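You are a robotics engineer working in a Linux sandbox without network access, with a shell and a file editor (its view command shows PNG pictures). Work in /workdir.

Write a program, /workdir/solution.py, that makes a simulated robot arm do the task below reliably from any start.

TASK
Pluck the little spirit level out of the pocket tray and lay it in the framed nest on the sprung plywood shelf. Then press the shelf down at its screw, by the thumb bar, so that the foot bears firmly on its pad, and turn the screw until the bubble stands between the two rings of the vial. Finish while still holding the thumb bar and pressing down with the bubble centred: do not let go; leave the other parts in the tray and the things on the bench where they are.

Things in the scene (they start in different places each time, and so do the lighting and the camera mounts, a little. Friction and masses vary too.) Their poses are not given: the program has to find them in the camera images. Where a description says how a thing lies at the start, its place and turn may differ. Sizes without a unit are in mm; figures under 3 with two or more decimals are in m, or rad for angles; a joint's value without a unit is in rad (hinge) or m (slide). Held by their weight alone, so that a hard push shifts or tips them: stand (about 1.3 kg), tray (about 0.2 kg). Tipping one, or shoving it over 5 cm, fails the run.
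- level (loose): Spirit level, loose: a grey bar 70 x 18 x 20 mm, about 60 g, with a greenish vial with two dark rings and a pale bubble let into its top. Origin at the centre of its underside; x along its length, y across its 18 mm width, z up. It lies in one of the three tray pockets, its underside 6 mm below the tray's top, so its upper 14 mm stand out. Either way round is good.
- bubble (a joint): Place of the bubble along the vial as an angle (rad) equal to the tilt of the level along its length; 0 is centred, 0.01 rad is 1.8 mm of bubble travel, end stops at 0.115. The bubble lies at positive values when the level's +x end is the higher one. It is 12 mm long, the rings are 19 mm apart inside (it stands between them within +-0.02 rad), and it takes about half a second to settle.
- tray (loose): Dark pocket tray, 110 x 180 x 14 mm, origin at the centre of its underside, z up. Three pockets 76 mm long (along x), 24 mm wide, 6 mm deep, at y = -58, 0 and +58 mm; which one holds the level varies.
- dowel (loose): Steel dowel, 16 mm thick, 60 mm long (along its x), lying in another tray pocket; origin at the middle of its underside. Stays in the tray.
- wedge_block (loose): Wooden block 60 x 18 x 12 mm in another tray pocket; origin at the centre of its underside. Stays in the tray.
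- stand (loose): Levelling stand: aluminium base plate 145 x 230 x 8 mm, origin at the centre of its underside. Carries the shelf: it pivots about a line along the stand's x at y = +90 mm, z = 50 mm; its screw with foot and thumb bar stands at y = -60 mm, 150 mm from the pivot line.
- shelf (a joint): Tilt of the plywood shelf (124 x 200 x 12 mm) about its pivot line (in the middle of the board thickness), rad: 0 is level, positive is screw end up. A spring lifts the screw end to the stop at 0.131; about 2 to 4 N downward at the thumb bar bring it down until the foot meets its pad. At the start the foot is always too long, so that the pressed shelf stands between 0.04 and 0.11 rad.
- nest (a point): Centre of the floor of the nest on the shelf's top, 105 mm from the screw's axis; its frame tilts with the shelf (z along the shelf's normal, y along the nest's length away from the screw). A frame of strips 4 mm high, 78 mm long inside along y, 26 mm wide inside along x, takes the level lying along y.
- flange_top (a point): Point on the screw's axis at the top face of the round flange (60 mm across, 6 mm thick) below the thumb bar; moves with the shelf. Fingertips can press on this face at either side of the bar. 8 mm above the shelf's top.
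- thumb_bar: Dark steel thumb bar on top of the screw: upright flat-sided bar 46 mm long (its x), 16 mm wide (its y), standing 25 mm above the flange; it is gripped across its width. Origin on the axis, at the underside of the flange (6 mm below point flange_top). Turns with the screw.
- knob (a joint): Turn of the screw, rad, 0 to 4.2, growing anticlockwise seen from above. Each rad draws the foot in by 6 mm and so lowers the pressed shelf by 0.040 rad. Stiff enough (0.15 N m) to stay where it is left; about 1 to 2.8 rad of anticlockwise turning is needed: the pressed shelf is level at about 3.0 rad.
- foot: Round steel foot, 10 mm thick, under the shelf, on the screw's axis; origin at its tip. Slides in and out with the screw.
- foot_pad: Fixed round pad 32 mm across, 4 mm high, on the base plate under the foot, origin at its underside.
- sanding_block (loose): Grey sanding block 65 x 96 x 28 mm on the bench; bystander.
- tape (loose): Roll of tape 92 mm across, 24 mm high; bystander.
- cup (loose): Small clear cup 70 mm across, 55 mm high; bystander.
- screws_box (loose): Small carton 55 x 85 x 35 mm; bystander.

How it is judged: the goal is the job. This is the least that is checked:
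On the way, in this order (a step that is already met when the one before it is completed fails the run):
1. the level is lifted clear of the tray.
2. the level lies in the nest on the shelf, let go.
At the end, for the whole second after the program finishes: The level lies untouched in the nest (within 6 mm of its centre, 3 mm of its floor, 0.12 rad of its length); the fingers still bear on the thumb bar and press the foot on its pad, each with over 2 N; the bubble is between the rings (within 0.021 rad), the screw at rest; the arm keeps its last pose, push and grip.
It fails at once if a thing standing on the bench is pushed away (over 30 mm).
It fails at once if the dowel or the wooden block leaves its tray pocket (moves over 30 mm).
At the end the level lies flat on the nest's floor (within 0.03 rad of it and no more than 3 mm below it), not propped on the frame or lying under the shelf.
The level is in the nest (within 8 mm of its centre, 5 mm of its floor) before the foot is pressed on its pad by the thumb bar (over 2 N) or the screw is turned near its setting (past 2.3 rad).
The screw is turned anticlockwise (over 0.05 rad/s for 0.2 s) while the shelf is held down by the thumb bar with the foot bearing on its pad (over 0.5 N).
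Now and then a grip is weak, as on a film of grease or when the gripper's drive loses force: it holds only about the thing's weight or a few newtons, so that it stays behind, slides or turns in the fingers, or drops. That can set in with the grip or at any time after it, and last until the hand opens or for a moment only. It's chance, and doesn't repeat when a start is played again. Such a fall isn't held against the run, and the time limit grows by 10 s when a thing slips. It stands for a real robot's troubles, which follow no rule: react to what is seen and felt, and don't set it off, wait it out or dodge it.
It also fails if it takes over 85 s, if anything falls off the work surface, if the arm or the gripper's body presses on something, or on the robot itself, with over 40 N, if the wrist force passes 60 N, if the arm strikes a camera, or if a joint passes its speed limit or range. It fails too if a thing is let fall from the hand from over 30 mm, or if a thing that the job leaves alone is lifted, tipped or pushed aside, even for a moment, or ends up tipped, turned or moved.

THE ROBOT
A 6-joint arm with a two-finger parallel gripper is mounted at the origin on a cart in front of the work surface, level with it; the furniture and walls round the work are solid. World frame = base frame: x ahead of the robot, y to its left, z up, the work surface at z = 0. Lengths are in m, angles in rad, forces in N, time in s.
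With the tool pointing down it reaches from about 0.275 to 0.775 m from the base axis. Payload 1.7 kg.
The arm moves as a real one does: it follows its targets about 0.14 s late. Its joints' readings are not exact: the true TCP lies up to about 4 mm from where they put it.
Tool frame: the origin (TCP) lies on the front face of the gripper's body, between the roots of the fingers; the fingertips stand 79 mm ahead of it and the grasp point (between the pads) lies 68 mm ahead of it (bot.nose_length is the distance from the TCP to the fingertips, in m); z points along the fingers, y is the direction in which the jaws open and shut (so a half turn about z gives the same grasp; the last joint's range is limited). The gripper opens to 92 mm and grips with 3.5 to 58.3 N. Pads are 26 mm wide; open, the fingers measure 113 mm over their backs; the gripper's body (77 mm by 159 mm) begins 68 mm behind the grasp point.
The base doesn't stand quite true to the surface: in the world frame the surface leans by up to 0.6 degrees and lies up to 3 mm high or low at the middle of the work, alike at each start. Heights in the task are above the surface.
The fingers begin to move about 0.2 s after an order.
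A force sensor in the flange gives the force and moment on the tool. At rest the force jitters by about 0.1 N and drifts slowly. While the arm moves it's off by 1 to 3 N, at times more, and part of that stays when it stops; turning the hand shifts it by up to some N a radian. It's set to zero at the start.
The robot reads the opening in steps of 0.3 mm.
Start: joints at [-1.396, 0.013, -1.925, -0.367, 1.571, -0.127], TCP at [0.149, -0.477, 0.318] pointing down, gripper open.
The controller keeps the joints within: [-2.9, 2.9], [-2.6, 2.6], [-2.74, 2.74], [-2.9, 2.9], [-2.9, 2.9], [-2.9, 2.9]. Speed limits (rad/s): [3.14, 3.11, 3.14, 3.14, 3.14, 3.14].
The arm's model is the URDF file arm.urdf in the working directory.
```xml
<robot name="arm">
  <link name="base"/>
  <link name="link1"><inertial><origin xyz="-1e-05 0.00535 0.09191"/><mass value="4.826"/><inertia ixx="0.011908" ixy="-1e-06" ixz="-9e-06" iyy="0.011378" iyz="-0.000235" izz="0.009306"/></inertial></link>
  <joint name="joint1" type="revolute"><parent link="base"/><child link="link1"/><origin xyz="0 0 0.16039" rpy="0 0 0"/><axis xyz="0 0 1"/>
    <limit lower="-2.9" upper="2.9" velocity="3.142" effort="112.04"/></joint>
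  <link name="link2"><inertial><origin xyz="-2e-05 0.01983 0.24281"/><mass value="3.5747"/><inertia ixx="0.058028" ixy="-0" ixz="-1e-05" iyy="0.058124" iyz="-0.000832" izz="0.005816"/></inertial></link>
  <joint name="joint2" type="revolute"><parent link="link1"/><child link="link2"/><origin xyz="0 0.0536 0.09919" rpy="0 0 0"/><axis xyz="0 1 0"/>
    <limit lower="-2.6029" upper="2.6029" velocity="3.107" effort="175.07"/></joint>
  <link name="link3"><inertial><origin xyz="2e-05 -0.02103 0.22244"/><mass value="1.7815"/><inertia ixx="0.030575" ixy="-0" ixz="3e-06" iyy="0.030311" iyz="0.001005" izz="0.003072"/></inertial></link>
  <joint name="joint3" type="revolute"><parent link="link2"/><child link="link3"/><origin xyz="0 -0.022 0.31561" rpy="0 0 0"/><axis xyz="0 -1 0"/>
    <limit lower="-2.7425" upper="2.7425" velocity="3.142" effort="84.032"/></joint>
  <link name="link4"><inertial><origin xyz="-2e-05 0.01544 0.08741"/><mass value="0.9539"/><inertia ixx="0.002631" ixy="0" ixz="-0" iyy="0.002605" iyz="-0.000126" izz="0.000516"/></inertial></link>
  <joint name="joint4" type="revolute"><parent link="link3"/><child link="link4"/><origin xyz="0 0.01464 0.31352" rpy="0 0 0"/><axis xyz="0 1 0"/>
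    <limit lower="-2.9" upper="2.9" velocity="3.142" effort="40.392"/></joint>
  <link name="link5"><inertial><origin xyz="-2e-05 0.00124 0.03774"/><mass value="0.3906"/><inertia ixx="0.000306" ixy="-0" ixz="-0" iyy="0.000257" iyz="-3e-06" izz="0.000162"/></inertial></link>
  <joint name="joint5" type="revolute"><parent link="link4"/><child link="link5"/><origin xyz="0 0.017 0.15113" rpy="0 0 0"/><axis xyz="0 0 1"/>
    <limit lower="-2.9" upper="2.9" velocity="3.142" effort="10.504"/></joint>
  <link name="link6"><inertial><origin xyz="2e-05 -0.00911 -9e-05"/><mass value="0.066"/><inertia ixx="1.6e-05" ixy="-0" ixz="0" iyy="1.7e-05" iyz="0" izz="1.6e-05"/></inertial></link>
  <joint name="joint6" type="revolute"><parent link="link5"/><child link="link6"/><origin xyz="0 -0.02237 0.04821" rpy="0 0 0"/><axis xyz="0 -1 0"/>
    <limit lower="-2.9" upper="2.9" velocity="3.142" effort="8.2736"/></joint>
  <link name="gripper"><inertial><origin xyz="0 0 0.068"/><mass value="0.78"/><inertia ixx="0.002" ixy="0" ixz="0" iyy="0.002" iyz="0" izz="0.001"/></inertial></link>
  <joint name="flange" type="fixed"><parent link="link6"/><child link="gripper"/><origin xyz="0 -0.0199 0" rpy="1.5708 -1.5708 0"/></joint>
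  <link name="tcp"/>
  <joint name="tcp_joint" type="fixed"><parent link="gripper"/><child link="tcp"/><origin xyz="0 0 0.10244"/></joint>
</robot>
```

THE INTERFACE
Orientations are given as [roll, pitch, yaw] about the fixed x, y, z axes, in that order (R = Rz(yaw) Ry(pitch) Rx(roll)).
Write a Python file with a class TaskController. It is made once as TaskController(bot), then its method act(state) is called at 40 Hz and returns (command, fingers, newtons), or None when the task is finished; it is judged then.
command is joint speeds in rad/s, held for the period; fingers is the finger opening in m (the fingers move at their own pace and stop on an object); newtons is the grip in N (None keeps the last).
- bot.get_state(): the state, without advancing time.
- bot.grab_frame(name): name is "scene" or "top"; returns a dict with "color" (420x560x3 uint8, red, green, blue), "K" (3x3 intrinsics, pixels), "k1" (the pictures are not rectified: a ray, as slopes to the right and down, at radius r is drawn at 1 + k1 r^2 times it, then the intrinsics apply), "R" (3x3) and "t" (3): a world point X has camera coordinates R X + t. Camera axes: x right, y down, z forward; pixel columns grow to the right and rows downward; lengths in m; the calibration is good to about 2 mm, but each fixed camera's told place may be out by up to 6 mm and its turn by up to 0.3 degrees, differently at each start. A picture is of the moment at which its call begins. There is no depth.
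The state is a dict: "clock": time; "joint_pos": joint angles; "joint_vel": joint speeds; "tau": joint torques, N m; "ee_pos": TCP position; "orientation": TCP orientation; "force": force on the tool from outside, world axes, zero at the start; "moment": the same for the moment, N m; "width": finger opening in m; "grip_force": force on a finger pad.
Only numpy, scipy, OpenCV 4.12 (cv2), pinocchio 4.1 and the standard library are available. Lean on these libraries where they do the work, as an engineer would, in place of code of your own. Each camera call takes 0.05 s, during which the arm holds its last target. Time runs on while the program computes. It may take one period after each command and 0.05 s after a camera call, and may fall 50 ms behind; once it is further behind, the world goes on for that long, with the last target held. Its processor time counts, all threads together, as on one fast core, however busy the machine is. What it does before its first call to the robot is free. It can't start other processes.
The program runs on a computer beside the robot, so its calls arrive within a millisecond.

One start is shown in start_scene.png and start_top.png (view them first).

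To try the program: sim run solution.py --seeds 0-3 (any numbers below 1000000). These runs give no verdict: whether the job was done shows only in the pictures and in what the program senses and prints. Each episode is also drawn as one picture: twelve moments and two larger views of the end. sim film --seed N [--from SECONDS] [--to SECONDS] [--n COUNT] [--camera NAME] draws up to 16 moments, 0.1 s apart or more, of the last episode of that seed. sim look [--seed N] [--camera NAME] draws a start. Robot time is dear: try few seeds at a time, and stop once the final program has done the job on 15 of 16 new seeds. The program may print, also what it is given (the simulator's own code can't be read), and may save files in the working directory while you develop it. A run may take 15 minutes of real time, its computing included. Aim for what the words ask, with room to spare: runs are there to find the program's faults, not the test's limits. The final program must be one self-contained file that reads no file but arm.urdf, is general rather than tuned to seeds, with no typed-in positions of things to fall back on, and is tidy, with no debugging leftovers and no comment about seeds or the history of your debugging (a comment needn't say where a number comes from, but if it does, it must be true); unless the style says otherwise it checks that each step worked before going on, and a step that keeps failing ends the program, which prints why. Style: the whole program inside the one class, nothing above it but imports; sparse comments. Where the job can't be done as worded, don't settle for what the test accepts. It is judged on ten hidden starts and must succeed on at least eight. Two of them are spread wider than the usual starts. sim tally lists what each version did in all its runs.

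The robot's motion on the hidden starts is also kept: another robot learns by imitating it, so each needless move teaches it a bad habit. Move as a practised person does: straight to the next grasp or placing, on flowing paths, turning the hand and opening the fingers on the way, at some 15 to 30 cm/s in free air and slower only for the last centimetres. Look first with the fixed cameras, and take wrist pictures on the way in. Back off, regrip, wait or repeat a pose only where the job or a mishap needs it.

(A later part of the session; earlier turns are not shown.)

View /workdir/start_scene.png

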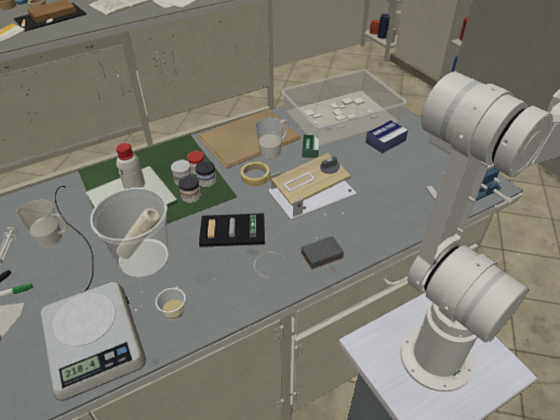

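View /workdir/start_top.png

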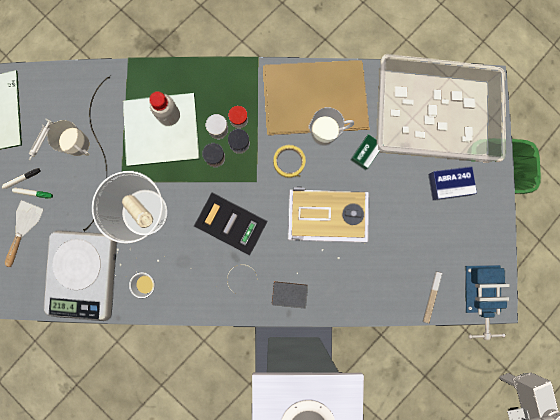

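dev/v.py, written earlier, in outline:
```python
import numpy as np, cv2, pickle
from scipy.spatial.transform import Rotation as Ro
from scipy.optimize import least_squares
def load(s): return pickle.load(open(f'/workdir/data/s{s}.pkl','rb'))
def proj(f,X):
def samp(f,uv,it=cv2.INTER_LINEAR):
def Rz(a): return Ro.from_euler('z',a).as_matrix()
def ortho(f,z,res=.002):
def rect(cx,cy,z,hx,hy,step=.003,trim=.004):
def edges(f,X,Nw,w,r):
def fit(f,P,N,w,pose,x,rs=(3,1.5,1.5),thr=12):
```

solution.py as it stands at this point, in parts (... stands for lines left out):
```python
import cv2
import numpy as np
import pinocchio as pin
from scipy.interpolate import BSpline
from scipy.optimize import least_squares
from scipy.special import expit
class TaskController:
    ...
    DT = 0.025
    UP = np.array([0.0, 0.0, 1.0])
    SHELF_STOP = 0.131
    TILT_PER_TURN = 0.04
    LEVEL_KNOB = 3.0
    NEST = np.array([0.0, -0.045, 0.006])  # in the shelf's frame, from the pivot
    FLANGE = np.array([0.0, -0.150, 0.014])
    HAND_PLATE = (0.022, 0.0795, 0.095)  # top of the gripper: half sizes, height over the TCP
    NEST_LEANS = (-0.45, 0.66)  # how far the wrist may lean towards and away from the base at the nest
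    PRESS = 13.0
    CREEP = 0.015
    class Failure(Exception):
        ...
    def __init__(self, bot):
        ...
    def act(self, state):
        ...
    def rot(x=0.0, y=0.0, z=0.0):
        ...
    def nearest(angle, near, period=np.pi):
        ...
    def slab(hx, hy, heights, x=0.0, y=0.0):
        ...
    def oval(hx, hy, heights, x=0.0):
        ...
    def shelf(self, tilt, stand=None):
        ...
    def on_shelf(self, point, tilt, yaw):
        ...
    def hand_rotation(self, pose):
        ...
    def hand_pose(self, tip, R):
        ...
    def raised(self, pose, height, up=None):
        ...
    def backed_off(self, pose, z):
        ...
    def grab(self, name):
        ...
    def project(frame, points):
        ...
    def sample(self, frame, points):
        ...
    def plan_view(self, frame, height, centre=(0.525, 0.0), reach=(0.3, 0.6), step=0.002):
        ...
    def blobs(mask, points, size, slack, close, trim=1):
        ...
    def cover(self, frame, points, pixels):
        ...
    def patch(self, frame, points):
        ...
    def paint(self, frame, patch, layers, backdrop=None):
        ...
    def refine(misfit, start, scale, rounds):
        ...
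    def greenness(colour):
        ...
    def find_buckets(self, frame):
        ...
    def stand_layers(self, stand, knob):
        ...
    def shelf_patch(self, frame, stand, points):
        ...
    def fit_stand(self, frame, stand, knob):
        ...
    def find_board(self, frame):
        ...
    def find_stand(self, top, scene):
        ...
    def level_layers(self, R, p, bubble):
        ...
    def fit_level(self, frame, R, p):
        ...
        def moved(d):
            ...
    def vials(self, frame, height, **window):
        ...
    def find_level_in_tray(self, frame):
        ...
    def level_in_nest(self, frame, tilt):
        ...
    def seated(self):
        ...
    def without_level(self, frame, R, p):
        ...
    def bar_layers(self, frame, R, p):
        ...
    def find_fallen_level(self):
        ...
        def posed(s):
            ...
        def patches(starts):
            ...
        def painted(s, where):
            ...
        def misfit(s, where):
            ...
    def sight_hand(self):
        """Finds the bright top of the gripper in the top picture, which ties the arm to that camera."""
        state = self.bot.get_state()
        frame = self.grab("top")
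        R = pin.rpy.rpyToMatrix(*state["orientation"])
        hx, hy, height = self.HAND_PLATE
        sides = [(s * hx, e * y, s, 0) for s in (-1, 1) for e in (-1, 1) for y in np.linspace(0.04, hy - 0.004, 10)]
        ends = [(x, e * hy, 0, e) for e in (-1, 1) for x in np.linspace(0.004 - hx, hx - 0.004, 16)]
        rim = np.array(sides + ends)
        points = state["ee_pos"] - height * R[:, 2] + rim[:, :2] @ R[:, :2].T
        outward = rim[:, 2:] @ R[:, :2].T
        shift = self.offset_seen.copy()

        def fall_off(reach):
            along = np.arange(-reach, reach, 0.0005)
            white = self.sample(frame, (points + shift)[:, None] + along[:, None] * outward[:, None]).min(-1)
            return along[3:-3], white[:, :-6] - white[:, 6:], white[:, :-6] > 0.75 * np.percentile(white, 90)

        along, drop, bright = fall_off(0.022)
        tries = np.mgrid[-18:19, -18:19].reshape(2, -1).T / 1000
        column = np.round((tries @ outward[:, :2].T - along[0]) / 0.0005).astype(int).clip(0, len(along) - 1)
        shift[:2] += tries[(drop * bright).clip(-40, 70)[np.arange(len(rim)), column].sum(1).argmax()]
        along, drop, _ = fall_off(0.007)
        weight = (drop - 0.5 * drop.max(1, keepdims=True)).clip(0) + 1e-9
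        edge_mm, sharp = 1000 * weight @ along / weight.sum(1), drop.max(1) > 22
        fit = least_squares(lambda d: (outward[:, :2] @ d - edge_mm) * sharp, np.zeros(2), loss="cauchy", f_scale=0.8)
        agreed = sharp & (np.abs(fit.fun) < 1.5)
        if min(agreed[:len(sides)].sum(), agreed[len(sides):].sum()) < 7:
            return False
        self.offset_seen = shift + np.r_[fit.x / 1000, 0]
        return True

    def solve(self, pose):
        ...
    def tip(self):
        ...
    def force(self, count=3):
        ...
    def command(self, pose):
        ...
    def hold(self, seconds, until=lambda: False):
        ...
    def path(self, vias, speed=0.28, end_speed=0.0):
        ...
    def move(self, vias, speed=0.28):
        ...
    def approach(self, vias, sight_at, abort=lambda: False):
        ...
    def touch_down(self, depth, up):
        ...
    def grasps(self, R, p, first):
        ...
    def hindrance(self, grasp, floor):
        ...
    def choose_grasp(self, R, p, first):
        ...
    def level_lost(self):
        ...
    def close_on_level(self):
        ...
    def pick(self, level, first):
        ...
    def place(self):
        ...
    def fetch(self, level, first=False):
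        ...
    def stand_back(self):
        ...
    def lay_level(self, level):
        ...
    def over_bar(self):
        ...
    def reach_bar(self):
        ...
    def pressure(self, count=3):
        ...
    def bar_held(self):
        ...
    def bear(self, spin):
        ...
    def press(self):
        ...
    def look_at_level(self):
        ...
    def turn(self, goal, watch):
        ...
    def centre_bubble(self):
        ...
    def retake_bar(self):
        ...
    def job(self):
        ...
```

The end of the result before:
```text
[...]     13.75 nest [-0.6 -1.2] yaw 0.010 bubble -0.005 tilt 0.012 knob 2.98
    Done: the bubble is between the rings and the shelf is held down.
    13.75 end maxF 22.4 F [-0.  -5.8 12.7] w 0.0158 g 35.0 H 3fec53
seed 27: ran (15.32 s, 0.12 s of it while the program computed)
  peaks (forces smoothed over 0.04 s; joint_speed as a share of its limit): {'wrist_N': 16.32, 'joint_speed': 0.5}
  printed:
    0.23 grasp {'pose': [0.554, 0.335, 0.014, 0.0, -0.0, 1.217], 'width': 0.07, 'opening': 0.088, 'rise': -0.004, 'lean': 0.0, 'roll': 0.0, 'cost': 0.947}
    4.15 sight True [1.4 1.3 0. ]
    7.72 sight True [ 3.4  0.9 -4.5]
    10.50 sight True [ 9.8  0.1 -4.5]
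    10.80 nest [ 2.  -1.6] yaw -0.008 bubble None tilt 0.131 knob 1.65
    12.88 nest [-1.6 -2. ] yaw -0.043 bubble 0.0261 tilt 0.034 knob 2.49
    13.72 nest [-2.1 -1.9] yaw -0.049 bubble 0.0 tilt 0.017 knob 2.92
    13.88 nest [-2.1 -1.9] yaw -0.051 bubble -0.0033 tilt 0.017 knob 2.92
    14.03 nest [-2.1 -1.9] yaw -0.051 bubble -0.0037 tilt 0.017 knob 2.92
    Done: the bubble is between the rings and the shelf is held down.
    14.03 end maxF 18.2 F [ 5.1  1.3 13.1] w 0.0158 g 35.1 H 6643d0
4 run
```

```bash
cd /workdir/dev; cat > sg.py <<'E'
import sys,time,os,glob; sys.path.insert(0,'/workdir'); os.chdir('/workdir')
from v import *
from solution import TaskController
ims=[]; show=[int(a) for a in sys.argv[1:]]
for s in sorted(int(os.path.basename(p)[1:-4]) for p in glob.glob('data/r[0-9]*.pkl')):
    d=pickle.load(open(f'data/r{s}.pkl','rb')); cur=[d['shots'][0]]
    class B:
        nose_length=.0793
        def grab_frame(s,n): return cur[0][2]
        def get_state(s): return cur[0][1]
    c=TaskController(B()); c.grab('top'); out=''
    T=np.array([l['st']['clock'] for l in d['log']])
    for sh in d['shots'][2:]:
        l=d['log'][min(np.searchsorted(T,sh[1]['clock']+.03),len(T)-1)]
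        if sh[0]!='top' or not l['ph'].endswith('approach') and 'reach_bar' not in l['ph']: continue
        cur[0]=sh; ok=c.sight_hand(); out+=' %s%s'%('' if ok else 'X',(c.offset_seen[:2]*1e3).round(1))
        if s in show:
            st=sh[1]; R=Ro.from_euler('xyz',st['orientation']).as_matrix(); u,v=np.meshgrid(np.arange(-50,50,.3),np.arange(-105,105,.3))
            im=samp(c.latest['top'],proj(sh[2],st['ee_pos']+c.offset_seen+np.stack([u,v,0*u-95],-1)/1e3@R.T),cv2.INTER_CUBIC).clip(0,255).astype('u1')[...,::-1].copy()
            cv2.rectangle(im,(93,85),(240,615),(0,0,255)); ims.append(im)
        c.offset_seen[2]=-.0042
    print(s,out)
if ims: ims=(ims+[ims[0]*0]*12)[:12]; cv2.imwrite('/tmp/a.png',np.vstack([np.hstack(ims[:6]),np.hstack(ims[6:])]))
E
python3 sg.py 27 20 24 26
```

View /tmp/a.png

```text
0  [3.6 1.5] [ 1.9 -0. ] [1.  0.2]
1  [-4.9  6.5] [-5.1  6.7] [-4.6  6.4] [-4.8  6.1]
2  [2.9 1. ] [4.5 0.3] [ 3.9 -0.6]
3  [-1.2 -3.3] [ 0.4 -3.7] [ 0.7 -4.7]
4  [-5.2  4.7] [-5.6  4.9] [-6.3  5.1]
5  [-1.7  1. ] [-0.9  0.4] [-1.6  1. ]
6  [-3.1 -1. ] [-2.3 -1. ] [-1.5 -1.6]
7  [-4.3 -1. ] [-1.1 -0.8] [-0.8 -1.3]
8  [-1.5 -2.9] [-1.5 -3.7] [-1.  -4.8]
9  [4.5 2.2] [5.2 1.4] [5.5 0.2]
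10  [-1.3  1.5] [-0.3  1.3] [-0.5  0.8]
11  [-9.3 -2. ] [-6.1  0.3] [-5.9 -0.7]
12  [-1.9  4. ] [-1.8  3.6] [-2.5  4.9] [-1.2  4. ] [-0.8  3.7]
13  [4.  3.5] [4.7 2.1] [4.2 3.5] [7.4 2.7] [6.7 1.7]
14  [-4.2  6.6] [-2.1  3.6] [-2.6  5.2] [-2.7  5.8] [-2.2  5.1] [-1.6  2. ] [-2.2  5.5] [-2.7  5.7] [-2.2  5.2]
15  [-1.2  0.4] [ 2.  -0.1] [ 2.  -0.1] [2.3 1.2] [ 2.  -1.1] [2.5 1.3] [2.2 2.1] [2.6 1.8]
16  [-6.4 -3.3] [-5.1 -3.5] [-6.1 -2.7] [-5.2 -3.3] [-6.  -2.5] [-4.2 -4.8] [-4.5 -5.7]
17  [-6.5  3.2] [-5.8  1.1] [-5.7  2.5] [-5.9  2.8] [-5.5  2.4]
18  [0.8 2.8] [2.  4.8] [1.5 5. ] [1.1 5.9] [1.6 4.9] [1.4 6.2]
19  [0.5 3.9] [3.3 5.5] [2.7 6.7] [3.8 5.2] [2.7 5.9] [2.6 6.9] [2.8 7. ] [3.9 5.2] [2.6 5.9] [2.8 7.1] [2.8 7. ]
20  [-2.6 -5.1] [-0.7 -6.4] [ 0.4 -8.1]
21  [2.7 5.7] [5.7 3.9] [5.2 2.2]
22  [-3.2 -2.6] [-3.5 -3.9] [-3.5 -4.8]
23  [-0.8 -2.8] [-0.5 -3.3] [-1.3 -3.4]
24  [-4.8  7.5] [-5.9  6.6] [-3.   6.1]
25  [-7.4 -0.6] [-7.5 -0.7] [-5.1 -0.8]
26  [-8.2  3.6] [-6.8  7.2] [-8.4  5.6]
27  [1.4 1.3] [3.4 0.9] [9.7 0.2]
```

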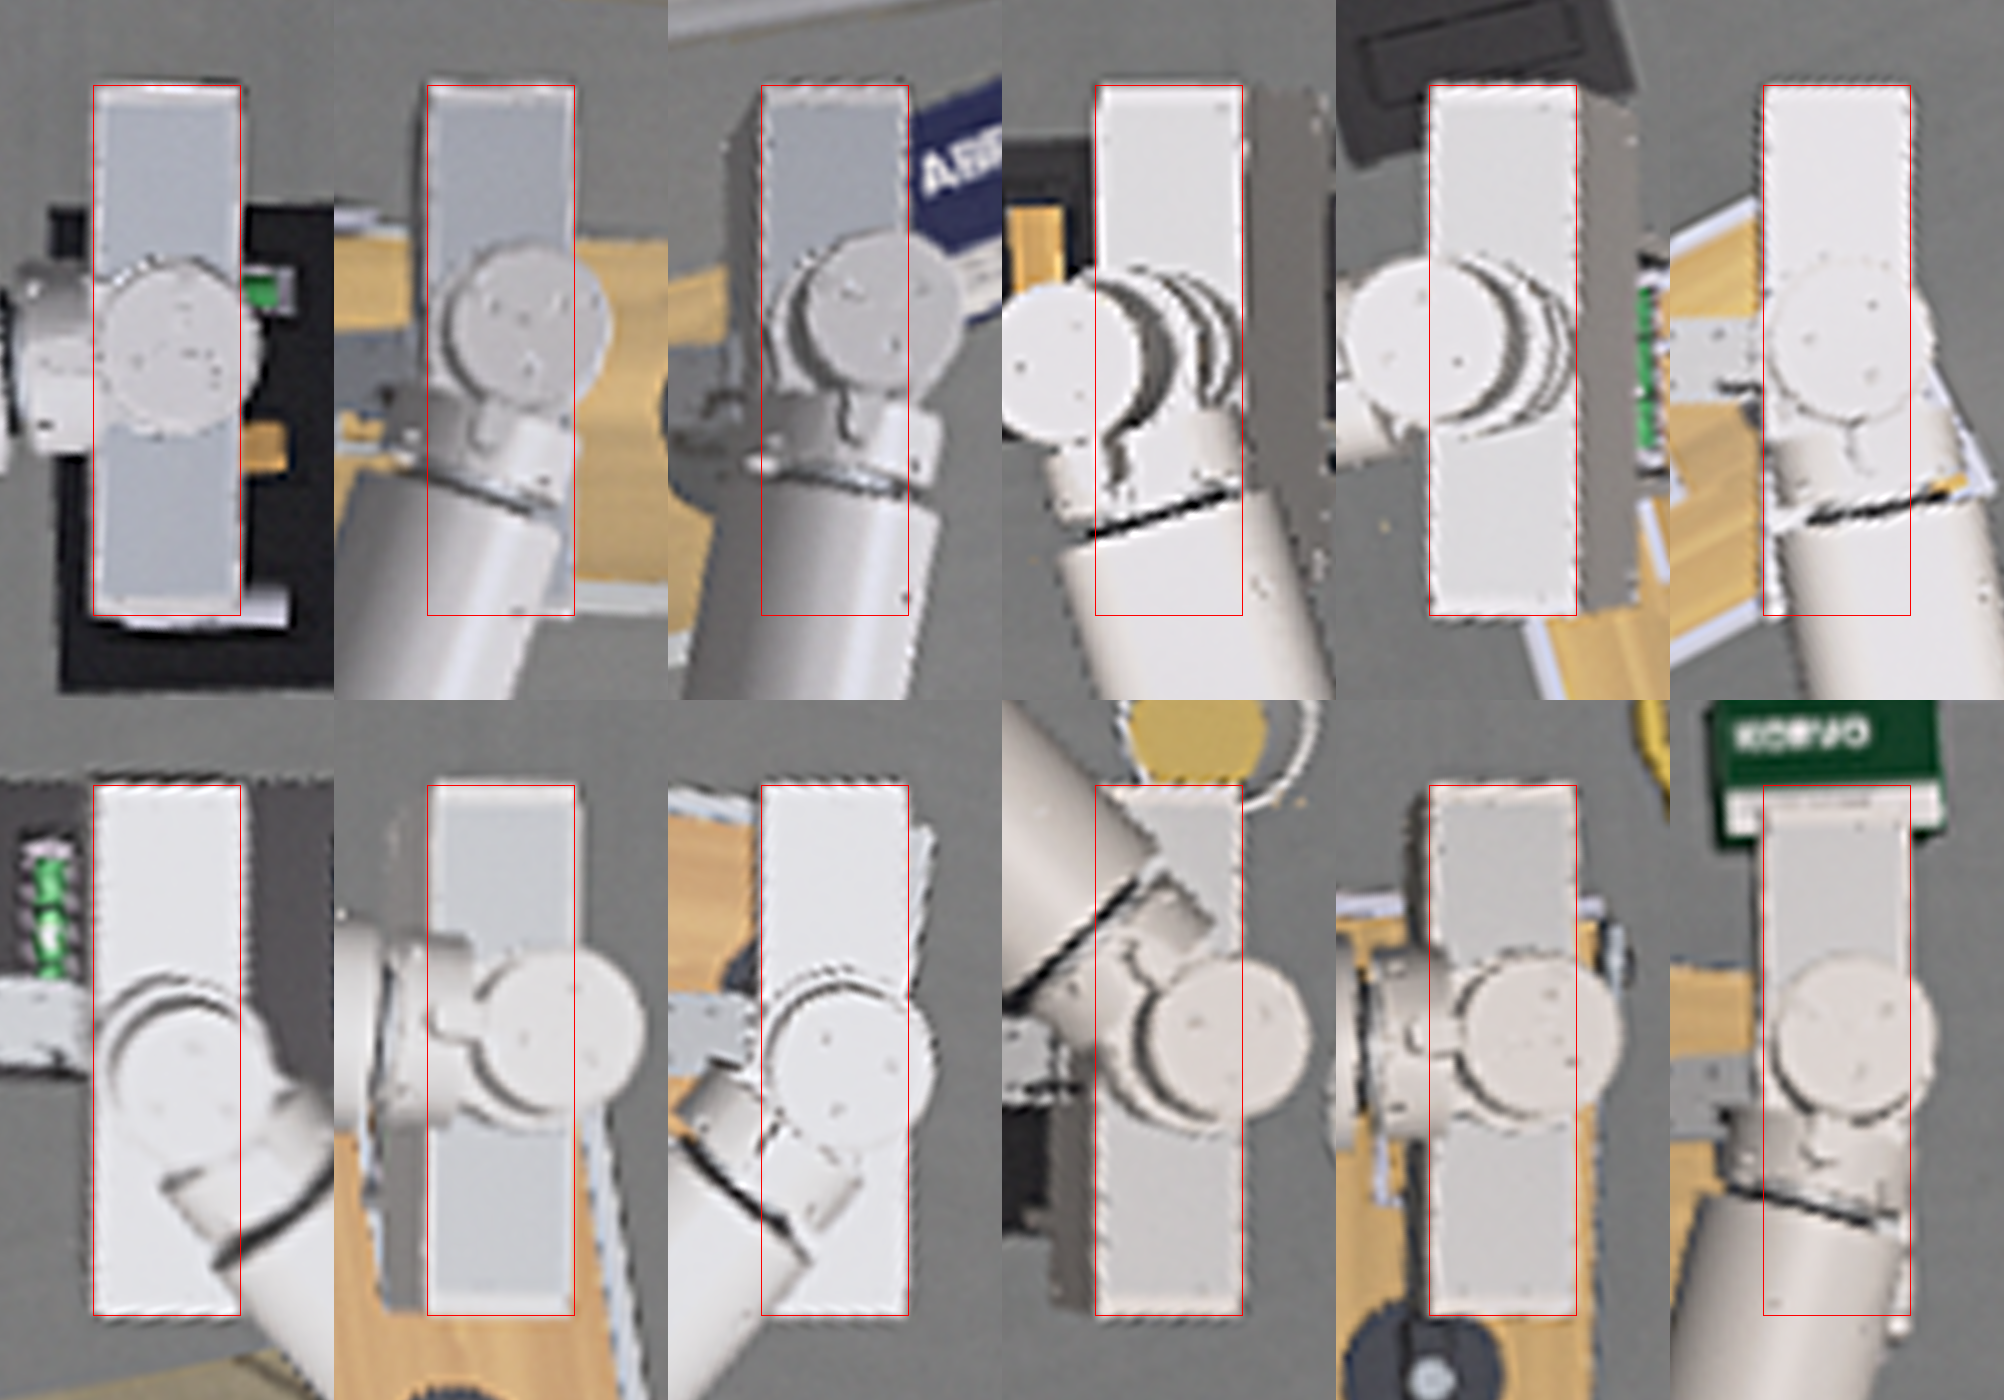

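```bash
cd /workdir; python3 - <<'E'
s=open('solution.py').read()
i=s.index("        def fall_off(reach):"); j=s.index("        weight = (drop - 0.5")
s=s[:i]+'''        def fall_off(reach):
            """Drops in whiteness across the rim, leaving out those that were there at the start."""
            along = np.arange(-reach, reach, 0.0005)
            lines = (points + shift)[:, None] + along[:, None] * outward[:, None]
            white, old = (self.sample(f, lines).min(-1) for f in (frame, dict(frame, color=self.backdrops[0])))
            new = (np.abs(white - old) > 15) & (white > 0.7 * np.percentile(white, 90))
            return along[3:-3], (white[:, :-6] - white[:, 6:]) * new[:, :-6]

        doubt = 6 if shift[:2].any() else 18
        along, drop = fall_off(0.004 + doubt / 1000)
        tries = np.mgrid[-doubt:doubt + 1, -doubt:doubt + 1].reshape(2, -1).T / 1000
        column = np.round((tries @ outward[:, :2].T - along[0]) / 0.0005).astype(int).clip(0, len(along) - 1)
        shift[:2] += tries[drop.clip(-40, 70)[np.arange(len(rim)), column].sum(1).argmax()]
        along, drop = fall_off(0.007)
'''+s[j:]
open('solution.py','w').write(s)
s=open('dev/sg.py').read()
s=s.replace("c.grab('top'); out","c.backdrops=[c.grab('top')['color']]; out")
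open('dev/sg.py','w').write(s)
E
cd dev; python3 sg.py
```

```text
0  [3.4 1.5] [2.  0.3] [1.1 0.2]
1  [-4.8  6.5] [-5.1  6.7] [-4.6  6.3] [-4.8  6.1]
2  [2.9 1. ] [4.6 0.4] [ 3.9 -0.7]
3  [-1.2 -3.3] [ 0.4 -3.8] [ 0.7 -4.6]
4  [-5.2  4.7] [-5.6  4.9] [-6.2  5.2]
5  [-1.8  1. ] [-0.9  0.6] [-1.6  1. ]
6  [-3.1 -1. ] [-2.3 -1. ] [-1.6 -1.7]
7  [-4.2 -1. ] [-1.1 -0.8] [-0.8 -1.3]
8  [-1.5 -2.9] [-1.5 -3.7] [-1.1 -4.9]
9  [4.5 2.3] [5.1 1.3] [5.6 0.1]
10  [-1.3  1.5] [-0.3  1.3] [-0.5  0.7]
11  [-9.2 -1.9] [-6.2  0.4] [-6.  -0.7]
12  [-1.9  4. ] [-1.8  3.6] [-2.5  4.9] [-1.2  3.9] [-1.3  3.8]
13  [4.  3.5] [4.7 2.1] [4.1 3.5] [7.3 2.8] [6.7 1.7]
14  [-4.1  6.6] [-2.2  3.6] [-2.6  5.2] [-2.7  5.9] [-2.2  5.1] [-1.5  2.1] [-2.2  5.5] [-2.7  5.7] [-2.2  5.2]
15  [-1.2  0.3] [ 2.  -0.1] [ 2.  -0.2] [2.2 1.2] [ 2.  -1.2] [2.6 1.5] [2.2 2.2] [2.5 1.8]
16  [-6.4 -3.2] [-5.1 -3.5] [-6.1 -2.6] [-5.2 -3.3] [-6.  -2.4] [-4.6 -4.7] [-4.9 -5.4]
17  [-6.5  3.2] [-5.8  1.1] [-5.7  2.4] [-5.9  2.8] [-5.6  2.1]
18  [0.8 2.8] [1.9 4.9] [1.5 5. ] [1.2 6. ] [1.6 4.9] [1.3 5.9]
19  [0.5 3.8] [3.3 5.5] [2.7 6.7] [3.7 5. ] [2.6 5.8] [2.6 6.7] [2.8 7. ] [3.7 5. ] [2.6 5.8] [2.7 6.9] [2.9 6.9]
20  [-2.7 -5. ] [-0.7 -6.5] [ 0.4 -7.9]
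21  [2.7 5.8] [5.6 3.7] [5.2 2.2]
22  [-3.2 -2.6] [-3.5 -3.8] [-3.5 -4.8]
23  [-0.7 -2.8] [-0.5 -3.3] [-1.3 -3.4]
24  [-4.8  7.6] [-6.   6.5] [-3.   6.1]
25  [-7.4 -0.6] [-7.5 -0.7] [-5.1 -0.8]
26  [-8.2  3.3] [-6.8  7.2] [-8.4  5.6]
27  [1.5 1.4] [3.5 0.9] X[3.5 0.9]
```

```bash
cd /workdir; sed -n '365,760p' solution.py; awk 'length>120' solution.py; python3 - <<'E'
import pickle,numpy as np
L=pickle.load(open('data/r21.pkl','rb'))['log']; t=np.array([l['st']['clock'] for l in L]); p=np.array([l['st']['ee_pos'] for l in L])
T=np.arange(0,13.4,.15); P=np.c_[[np.interp(T,t,c) for c in p.T]].T
print((np.linalg.norm(np.diff(P,axis=0),axis=1)/.15*100).round().astype(int))
E
```

```text
            explained = np.mean([1 - np.sum(m ** 2) / total for (m, _), total in zip(fits, changed)])
            green = [max([self.greenness(c[6 + k]) for _, c in fits if len(c) > 6 + k] + [0]) for k in range(4)]
            score = explained * (2 if max(green) > 15 else 1)
            if score > best:
                best, level = score, (*posed(s), green)
        if level is None:
            return None
        R, p, green = level
        p[2] = max(p[2], 0.009)
        faces = [R @ self.rot(x=k * np.pi / 2) for k in range(4)]
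        if max(green) > 15:
            R = faces[np.argmax(green)]
        else:  # The vial is on the far side or underneath.
            R = min(faces, key=lambda f: f[:2, 2] @ (-frames[1]["R"].T @ frames[1]["t"] - p)[:2])
        roll = np.arctan2(R[2, 1], R[2, 2])
        if abs(self.nearest(roll, 0, np.pi / 2)) < 0.3:
            R = R @ self.rot(x=-self.nearest(roll, 0, np.pi / 2))
        upright = abs(roll) < 0.3 and self.fit_level(frames[0], R, p)
        return upright[:2] if upright else (R, p)

    # The hand

    def sight_hand(self):
        """Finds the bright top of the gripper in the top picture, which ties the arm to that camera."""
        state = self.bot.get_state()
        frame = self.grab("top")
        R = pin.rpy.rpyToMatrix(*state["orientation"])
        hx, hy, height = self.HAND_PLATE
        sides = [(s * hx, e * y, s, 0) for s in (-1, 1) for e in (-1, 1) for y in np.linspace(0.04, hy - 0.004, 10)]
        ends = [(x, e * hy, 0, e) for e in (-1, 1) for x in np.linspace(0.004 - hx, hx - 0.004, 16)]
        rim = np.array(sides + ends)
        points = state["ee_pos"] - height * R[:, 2] + rim[:, :2] @ R[:, :2].T
        outward = rim[:, 2:] @ R[:, :2].T
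        shift = self.offset_seen.copy()

        def fall_off(reach):
            """Drops in whiteness across the rim, leaving out those that were there at the start."""
            along = np.arange(-reach, reach, 0.0005)
            lines = (points + shift)[:, None] + along[:, None] * outward[:, None]
            white, old = (self.sample(f, lines).min(-1) for f in (frame, dict(frame, color=self.backdrops[0])))
            new = (np.abs(white - old) > 15) & (white > 0.7 * np.percentile(white, 90))
            return along[3:-3], (white[:, :-6] - white[:, 6:]) * new[:, :-6]

        doubt = 6 if shift[:2].any() else 18
        along, drop = fall_off(0.004 + doubt / 1000)
        tries = np.mgrid[-doubt:doubt + 1, -doubt:doubt + 1].reshape(2, -1).T / 1000
        column = np.round((tries @ outward[:, :2].T - along[0]) / 0.0005).astype(int).clip(0, len(along) - 1)
        shift[:2] += tries[drop.clip(-40, 70)[np.arange(len(rim)), column].sum(1).argmax()]
        along, drop = fall_off(0.007)
        weight = (drop - 0.5 * drop.max(1, keepdims=True)).clip(0) + 1e-9
        edge_mm, sharp = 1000 * weight @ along / weight.sum(1), drop.max(1) > 22
        fit = least_squares(lambda d: (outward[:, :2] @ d - edge_mm) * sharp, np.zeros(2), loss="cauchy", f_scale=0.8)
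        agreed = sharp & (np.abs(fit.fun) < 1.5)
        if min(agreed[:len(sides)].sum(), agreed[len(sides):].sum()) < 7:
            return False
        self.offset_seen = shift + np.r_[fit.x / 1000, 0]
        return True

    def solve(self, pose):
        q, R = self.q, self.hand_rotation(pose)
        p = pose[:3] - self.offset - self.nose * R[:, 2]
        for _ in range(40):
            J = pin.computeFrameJacobian(self.model, self.data, q, self.tcp, pin.LOCAL_WORLD_ALIGNED)
            now = pin.updateFramePlacement(self.model, self.data, self.tcp)
            error = np.r_[p - now.translation, pin.log3(R @ now.rotation.T)]
            if np.abs(error).max() < 1e-6:
                return q
            step = np.linalg.solve(J.T @ J + 1e-6 * np.eye(6), J.T @ error)
            q = q + step * min(1.0, 0.3 / np.abs(step).max())
        raise self.Failure("a pose is out of the arm's reach")

    def tip(self):
        R = pin.rpy.rpyToMatrix(*self.state["orientation"])
        return self.state["ee_pos"] + self.nose * R[:, 2] + self.offset

    def force(self, count=3):
        return np.mean(self.forces[-count:], 0)

    def command(self, pose):
        self.offset += np.clip(0.25 * (self.offset_seen - self.offset), -0.001, 0.001)
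        self.pose = np.array(pose, float)
        limit = self.model.upperPositionLimit - 0.02
        speed = (self.solve(self.pose).clip(-limit, limit) - self.q) / self.DT
        speed /= max(1.0, np.abs(speed).max() / 2.6)
        self.q = self.q + speed * self.DT
        return speed, self.opening, self.grip

    def hold(self, seconds, until=lambda: False):
        for _ in range(round(seconds / self.DT)):
            if until():
                return
            yield self.command(self.pose)

    def path(self, vias, speed=0.28, end_speed=0.0):
        """One pose a period along a smooth curve that rounds the via poses and ends on the last."""
        knots = np.array([self.pose, *vias])
        degree = min(2, len(knots) - 1)
        spans = np.r_[[0] * degree, np.linspace(0, 1, len(knots) - degree + 1), [1] * degree]
        curve = BSpline(spans, knots, degree)(np.linspace(0, 1, 200))
        change = np.diff(curve, axis=0) * [1, 1, 1, 0.2, 0.2, 0.14]
        length = np.linalg.norm(change, axis=1) + 1e-9
        bend = np.linalg.norm(np.diff(change / length[:, None], axis=0), axis=1) / length[1:]
        pace = np.r_[0.0, np.clip(np.sqrt(1.2 / (bend + 1e-6)), 0.02, speed), end_speed]
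        for i in range(1, len(pace)):
            pace[i] = min(pace[i], np.sqrt(pace[i - 1] ** 2 + 2 * 0.8 * length[i - 1]))
        for i in range(len(pace) - 2, -1, -1):
            pace[i] = min(pace[i], np.sqrt(pace[i + 1] ** 2 + 2 * 0.5 * length[i]))
        times = np.r_[0.0, np.cumsum(2 * length / (pace[1:] + pace[:-1]))]
        ticks = np.linspace(0, times[-1], int(times[-1] / self.DT) + 2)[1:]
        return np.column_stack([np.interp(ticks, times, column) for column in curve.T])

    def move(self, vias, speed=0.28):
        for pose in self.path(vias, speed):
            yield self.command(pose)

    def approach(self, vias, sight_at, abort=lambda: False):
        """Follows a path down to creeping speed, sighting the hand on its last stretch; False if aborted."""
        poses = self.path(vias, end_speed=self.CREEP)
        left = np.linalg.norm(poses[:, :3] - poses[-1, :3], axis=1)
        upright = np.hypot(*poses[:, 3:5].T) < 0.27
        due = max(sight_at, left[upright].min()) if upright.any() else -1
        for pose, distance, in_view in zip(poses, left, upright):
            if abort():
                return False
            yield self.command(pose)
            if in_view and distance <= due:
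                due = -1 if self.sight_hand() else distance / 3
        if not self.offset_seen[:2].any():
            raise self.Failure("the top camera does not show the hand")
        return True

    def touch_down(self, depth, up):
        """Creeps down until something bears; tells whether it did."""
        for i in range(round(depth / self.CREEP / self.DT)):
            if i < 6:
                idle = self.force(6)
            elif (self.force(2) - idle) @ up > 2.0:
                self.pose = self.raised(self.pose, (self.tip() - self.pose[:3]) @ up, up)
                return True
            yield self.command(self.raised(self.pose, -self.CREEP * self.DT, up))
        return False

    # Moving the level

    def grasps(self, R, p, first):
        """Ways to take the level: across it, or by its ends with a lean that clears or rights it."""
        axis = R[:, 0]
        up = self.UP - axis[2] * axis
        up /= np.linalg.norm(up)
        across = np.cross(up, axis)
        for side in (1, -1):
            for shift in (0, -0.012, 0.012, -0.022, 0.022) if R[2, 2] > 0.7 else ():
                pose = self.hand_pose(p - 0.004 * up + side * shift * axis, np.c_[side * axis, -side * across, -up])
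                yield dict(pose=pose, width=0.018, opening=0.046 if first else 0.034, shift=shift, cost=40 * abs(shift))
            for lean in (0, -0.25, 0.25, -0.45, 0.45, -0.6, 0.6):
                rise = 0.013 * abs(np.sin(lean)) - 0.004
                pose = self.hand_pose(p + rise * up, np.c_[side * across, side * axis, -up] @ self.rot(y=lean))
                roll = np.arctan2(-side * across @ R[:, 2], up @ R[:, 2]) - lean
                nest_lean = np.clip(roll, *self.NEST_LEANS)
                yield dict(pose=pose, width=0.07, opening=0.088, rise=rise, lean=nest_lean, roll=roll - nest_lean,
                           cost=0.8 + 1.5 * abs(lean) + abs(nest_lean) + 4 * abs(roll - nest_lean))

    def hindrance(self, grasp, floor):
        """Infinite if the arm cannot get there; else grows near a bucket and with fingertips over other things."""
        pose, half = grasp["pose"], grasp["opening"] / 2
        try:
            if abs(self.solve(pose)[5]) > 2.8 or self.data.oMi[4].translation[2] < 0.09:
                return np.inf
        except self.Failure:
            return np.inf
        tips = np.array([(x, s * y, 0) for x in (-0.013, 0, 0.013) for y in (half, half + 0.011) for s in (-1, 1)])
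        fingers = [tips - h * self.UP for h in np.linspace(0, self.nose, 12)]
        body = np.mgrid[-0.055:0.022:8j, -0.08:0.08:17j, -self.nose:0:1j].reshape(3, -1).T
        body = body[(body[:, 0] > -0.023) | (abs(body[:, 1]) < 0.025)]
        hand = pose[:3] + np.vstack([*fingers, body, body - 0.09 * self.UP]) @ self.hand_rotation(pose).T
        x, y, z = ((hand - [*self.stand[:2], 0]) @ self.rot(z=self.stand[2])).T
        board = (abs(x) < 0.065) & (abs(y - 0.007) < 0.104) & (abs(z - 0.044 - self.SHELF_STOP * (0.09 - y)) < 0.009)
        brackets = (abs(abs(x) - 0.069) < 0.011) & (abs(y - 0.09) < 0.019) & (z < 0.068)
        screw = (np.hypot(x, y + 0.055) < 0.033) & (z < 0.11)
        if (board | brackets | screw).any():
            return np.inf
        gap = min([np.hypot(*(hand[:, :2] - rim[:2]).T).min() - rim[2] for rim in self.buckets] + [0.018])
        cost = 200 * (0.018 - gap)
        if floor is not None:
            backdrop = dict(self.latest["top"], color=self.backdrops[0])
            under = self.sample(backdrop, np.vstack([floor, hand[:len(tips)]])[None])[0]
            cost += 4 * np.mean(np.abs(under[1:] - under[0]).max(1) > 30)
        return cost

    def choose_grasp(self, R, p, first):
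        bearing = np.arctan2(p[1], p[0])
        grasps = list(self.grasps(R, p, first))
        for grasp in grasps:
            grasp["pose"][5] = self.nearest(grasp["pose"][5], bearing, 2 * np.pi)
            grasp["cost"] += 0.1 * abs(grasp["pose"][5] - bearing + 0.8) + self.hindrance(grasp, None if first else p)
        best = min(grasps, key=lambda g: g["cost"])
        if best["cost"] == np.inf:
            raise self.Failure("the level lies where the hand cannot get at it")
        return best

    def level_lost(self):
        return self.state["width"] < self.grasp["width"] - 0.006

    def close_on_level(self):
        width = self.grasp["width"]
        for _ in range(2):
            self.opening = 0.0
            yield from self.hold(0.2)
            yield from self.hold(0.5, lambda: self.level_lost() or (
                self.state["width"] < width + 0.003 and self.state["grip_force"] > 0.7 * self.grip))
            if self.level_lost() or self.state["grip_force"] > 0.5 * self.grip:
                return abs(self.state["width"] - width) < 0.005
            self.opening = width + 0.014
            yield from self.hold(0.45)
        return False

    def pick(self, level, first):
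        self.grasp = self.choose_grasp(*level, first)
        pose, self.opening = self.grasp["pose"], self.grasp["opening"]
        up = -self.hand_rotation(pose)[:, 2]
        over = self.backed_off(pose, 0.2 if first else 0.17)
        over[:2] += 0.15 * first * (self.pose[:2] - pose[:2])
        gap = 0.012 if first else 0.026
        yield from self.approach([over, self.raised(pose, 0.05), self.raised(pose, gap)], 0.04)
        if (yield from self.touch_down(gap + 0.01 * first, up)):
            if first:  # The fingertips are on the tray, which gives the bench's height.
                self.offset[2] = self.offset_seen[2] = pose[2] - self.pose[2]
                self.pose[2] = pose[2]
            self.pose = self.raised(self.pose, 0.002)
        return (yield from self.close_on_level())

    def place(self):
        """Carries the level to the nest and lets it go; True if it was set down flat."""
        R, p = self.shelf(self.SHELF_STOP)
        grasp = self.grasp
        if "shift" in grasp:
            seat = self.on_shelf(self.NEST + [0, -grasp["shift"], 0.006], self.SHELF_STOP, self.stand[2] - np.pi / 2)
        else:  # Set down on an edge, short of its tipping point, the level falls upright.
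            roll = grasp["roll"]
            height = 0.009 * abs(np.sin(roll)) + 0.01 * abs(np.cos(roll)) + grasp["rise"]
            tip = self.NEST + [np.clip(-0.012 * roll, -0.005, 0.005), 0, height]
            seat = self.hand_pose(p + R @ tip, R @ self.rot(y=grasp["lean"]) @ self.rot(x=np.pi))
        lift = self.backed_off(self.pose, seat[2] + 0.055)
        vias = [lift] + [self.raised(seat, h, R[:, 2]) for h in (0.055, 0.025, 0.009)]
        if not (yield from self.approach(vias, 0.025, self.level_lost)):
            return False
        landed = yield from self.touch_down(0.017, R[:, 2])
        self.opening = grasp["width"] + 0.018
        yield from self.hold(0.6, lambda: self.state["width"] > grasp["width"] + 0.008)
        return landed and abs(grasp.get("roll", 0)) < 0.1

    def fetch(self, level, first=False):
        if (yield from self.pick(level, first)):
            return (yield from self.place())
        if not self.level_lost():
            self.opening = min(self.state["width"] + 0.016, 0.092)
            yield from self.hold(0.35)
        return False

    def stand_back(self):
        """Swings the hand out of both cameras' way and looks once the level has stopped rocking."""
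        lifted = self.backed_off(self.pose, 0.15)
        turn = self.rot(z=-0.17 / np.hypot(*lifted[:2]))
        aside = np.r_[turn @ lifted[:3], 0, 0, np.clip(lifted[5], -2.0, 0.5)]
        aside[:2] *= min(1.0, 0.6 / np.hypot(*aside[:2]))
        aside[2] = 0.18
        yield from self.move([lifted, aside])
        views = []
        for _ in range(20):
            yield from self.hold(0.2)
            views = views[-2:] + [cv2.blur(self.plan_view(self.grab("top"), 0.03, step=0.003)[0][..., 0], (2, 2))]
            if len(views) == 3 and np.ptp(views, axis=0).max() < 30:
                break
        self.grab("scene")

    def lay_level(self, level):
        laid = yield from self.fetch(level, first=True)
        for _ in range(6):
            if laid:
                yield from self.reach_bar()
                if self.seated():
                    return
            yield from self.stand_back()
            laid = self.seated()
            if not laid:
                print("The level is not in its nest; fetching it again.")
                level = self.find_fallen_level()
                laid = level is not None and (yield from self.fetch(level))
                if level is None and self.tip()[1] < self.stand[1] - 0.1:
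                    raise self.Failure("the level has slipped to where it cannot be seen")
        raise self.Failure("the level could not be laid in its nest")

    # Working the screw

    def over_bar(self):
        """The hand on the flange of the raised shelf, turned to leave the last joint the most room."""
        pose = self.on_shelf(self.FLANGE, self.SHELF_STOP, self.pose[5])
        least = pose[5] + self.solve(pose)[5] - 2.84
        pose[5] = self.nearest(self.stand[2] + self.knob, least + np.pi / 2)
        return pose

    def reach_bar(self):
        pose = self.over_bar()
        vias = [self.backed_off(self.pose, pose[2] + 0.048)] + [self.raised(pose, h) for h in (0.06, 0.03, 0.005)]
        for command in self.approach(vias, 0.03):
            if self.pose[2] > pose[2] + 0.02:
                self.opening = 0.036
            yield command

    def pressure(self, count=3):
        return (self.force(count) - self.idle)[2]

    def bar_held(self):
        return abs(self.state["width"] - 0.016) < 0.003 and self.state["grip_force"] > 0.5 * self.grip

    def bear(self, spin):
        """One period of turning the screw at this rate, with the shelf held down on its foot."""
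        self.knob += spin * self.DT
        self.tilt -= self.TILT_PER_TURN * spin * self.DT
        pose = self.on_shelf(self.FLANGE, self.tilt, self.pose[5] + spin * self.DT)
        self.lead[:2] += 0.2 * (0.6 * (pose[:2] - self.tip()[:2]) - self.lead[:2])  # The arm flexes under the push.
        self.lead[2] += np.clip(0.0006 * (self.pressure() - self.PRESS), -0.01, 0.01) * self.DT
        return self.command(pose + np.r_[self.lead, 0, 0, 0])

    def press(self):
        """Closes on the bar while going down along the shelf's arc until the foot bears."""
        self.grip = 35.0
        for height in np.arange(0.0045, -0.032, -self.CREEP * self.DT):
            if height > 0.001:
                self.idle = self.force(6)
            elif self.pressure(2) > 7.5:
                break
            if height < 0.003:
                self.opening = 0.0
            self.tilt = self.SHELF_STOP + min(height, 0) / 0.15
            yield self.command(self.raised(self.on_shelf(self.FLANGE, self.tilt, self.pose[5]), max(height, 0)))
        else:
            raise self.Failure("the foot did not come to bear on its pad")
        self.lead = (self.pose[2] - self.tip()[2]) * self.UP
        self.tilt -= self.lead[2] / 0.15
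        for _ in range(20):
            yield self.bear(0.0)
            if self.bar_held() and self.pressure() > 0.7 * self.PRESS:
                break
        return self.bar_held()

    def look_at_level(self):
        """The bubble, and the level's place across the nest; None for what is not seen."""
        level = self.level_in_nest(self.grab("top"), self.tilt)
        return (level[2], level[1] @ self.shelf(self.tilt)[0][:, 0]) if level else (None, None)

    def turn(self, goal, watch):
        """Turns the screw to this setting, if asked amending it by the bubble on the way."""
        spin = 0.0
        while abs(goal - self.knob) > 0.01:
            if not self.bar_held() or self.q[5] * np.sign(self.knob - goal) > 2.86:
                return False
            left = goal - self.knob
            spin += np.clip(np.sign(left) * min(1.2, np.sqrt(4.0 * abs(left))) - spin, -0.1, 0.08)
            yield self.bear(spin)
            if watch and left < 0.55:
                watch, bubble = False, self.look_at_level()[0]
                if bubble is not None:
                    goal = self.knob + max(bubble / self.TILT_PER_TURN - 0.18 * spin, spin ** 2 / 6)
        return True

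    def centre_bubble(self):
        goal = self.LEVEL_KNOB
        for attempt in range(14):
            if not (yield from self.turn(goal, attempt == 0)):
                return False
            goal = self.knob
            looks = []
            for periods in (10, 4, 4):
                for _ in range(periods):
                    yield self.bear(0.0)
                looks.append(self.look_at_level())
            bubble, places = looks[-1][0], [place for _, place in looks]
            if None in places:
                raise self.Failure("the level is no longer seen in its nest")
            if not self.bar_held():
                return False
            if bubble is None or abs(bubble) > 0.009:
                goal = min(self.knob + (self.tilt if bubble is None else bubble) / self.TILT_PER_TURN, 4.1)
            elif np.ptp(places) < 0.0003 and self.pressure(8) > 0.7 * self.PRESS:
                return True
        raise self.Failure("the bubble is not seen to settle between the rings")

    def retake_bar(self):
        """Lets the shelf up and opens the hand, winding it back if the last joint has run out."""
        yaw = self.nearest(self.state["orientation"][2], self.pose[5]) - max(self.state["width"] - 0.016, 0) / 0.03
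        self.knob += yaw - self.pose[5]
        self.opening = 0.036
        yield from self.move([self.raised(self.on_shelf(self.FLANGE, self.SHELF_STOP, yaw), 0.005)], 0.06)
        yield from self.hold(0.15)
        if self.q[5] - (self.LEVEL_KNOB - self.knob) < -2.6 and abs(self.over_bar()[5] - yaw) > 1:
            return self.fit_level(frame, R @ self.rot(z=self.nearest(yaw - self.stand[2], -np.pi / 2)), vial + R @ shift)
[ 0  0  4 13 24 27 27 27 27 27 27 27 27 27 27 27 27 27 27 27 27 24 27 21
 11 10  4  1  2  2  1  0  1  2  9 20 26 24 24 24 24 24 24 24 24 22 16 10
  8 10  8  1  1  2  1  0  0  1  9 21 23 23 16 10 12 10  4  1  1  2  2  2
  2  0  0  0  1  1  1  1  1  1  1  1  0  0  0  0  0]
```

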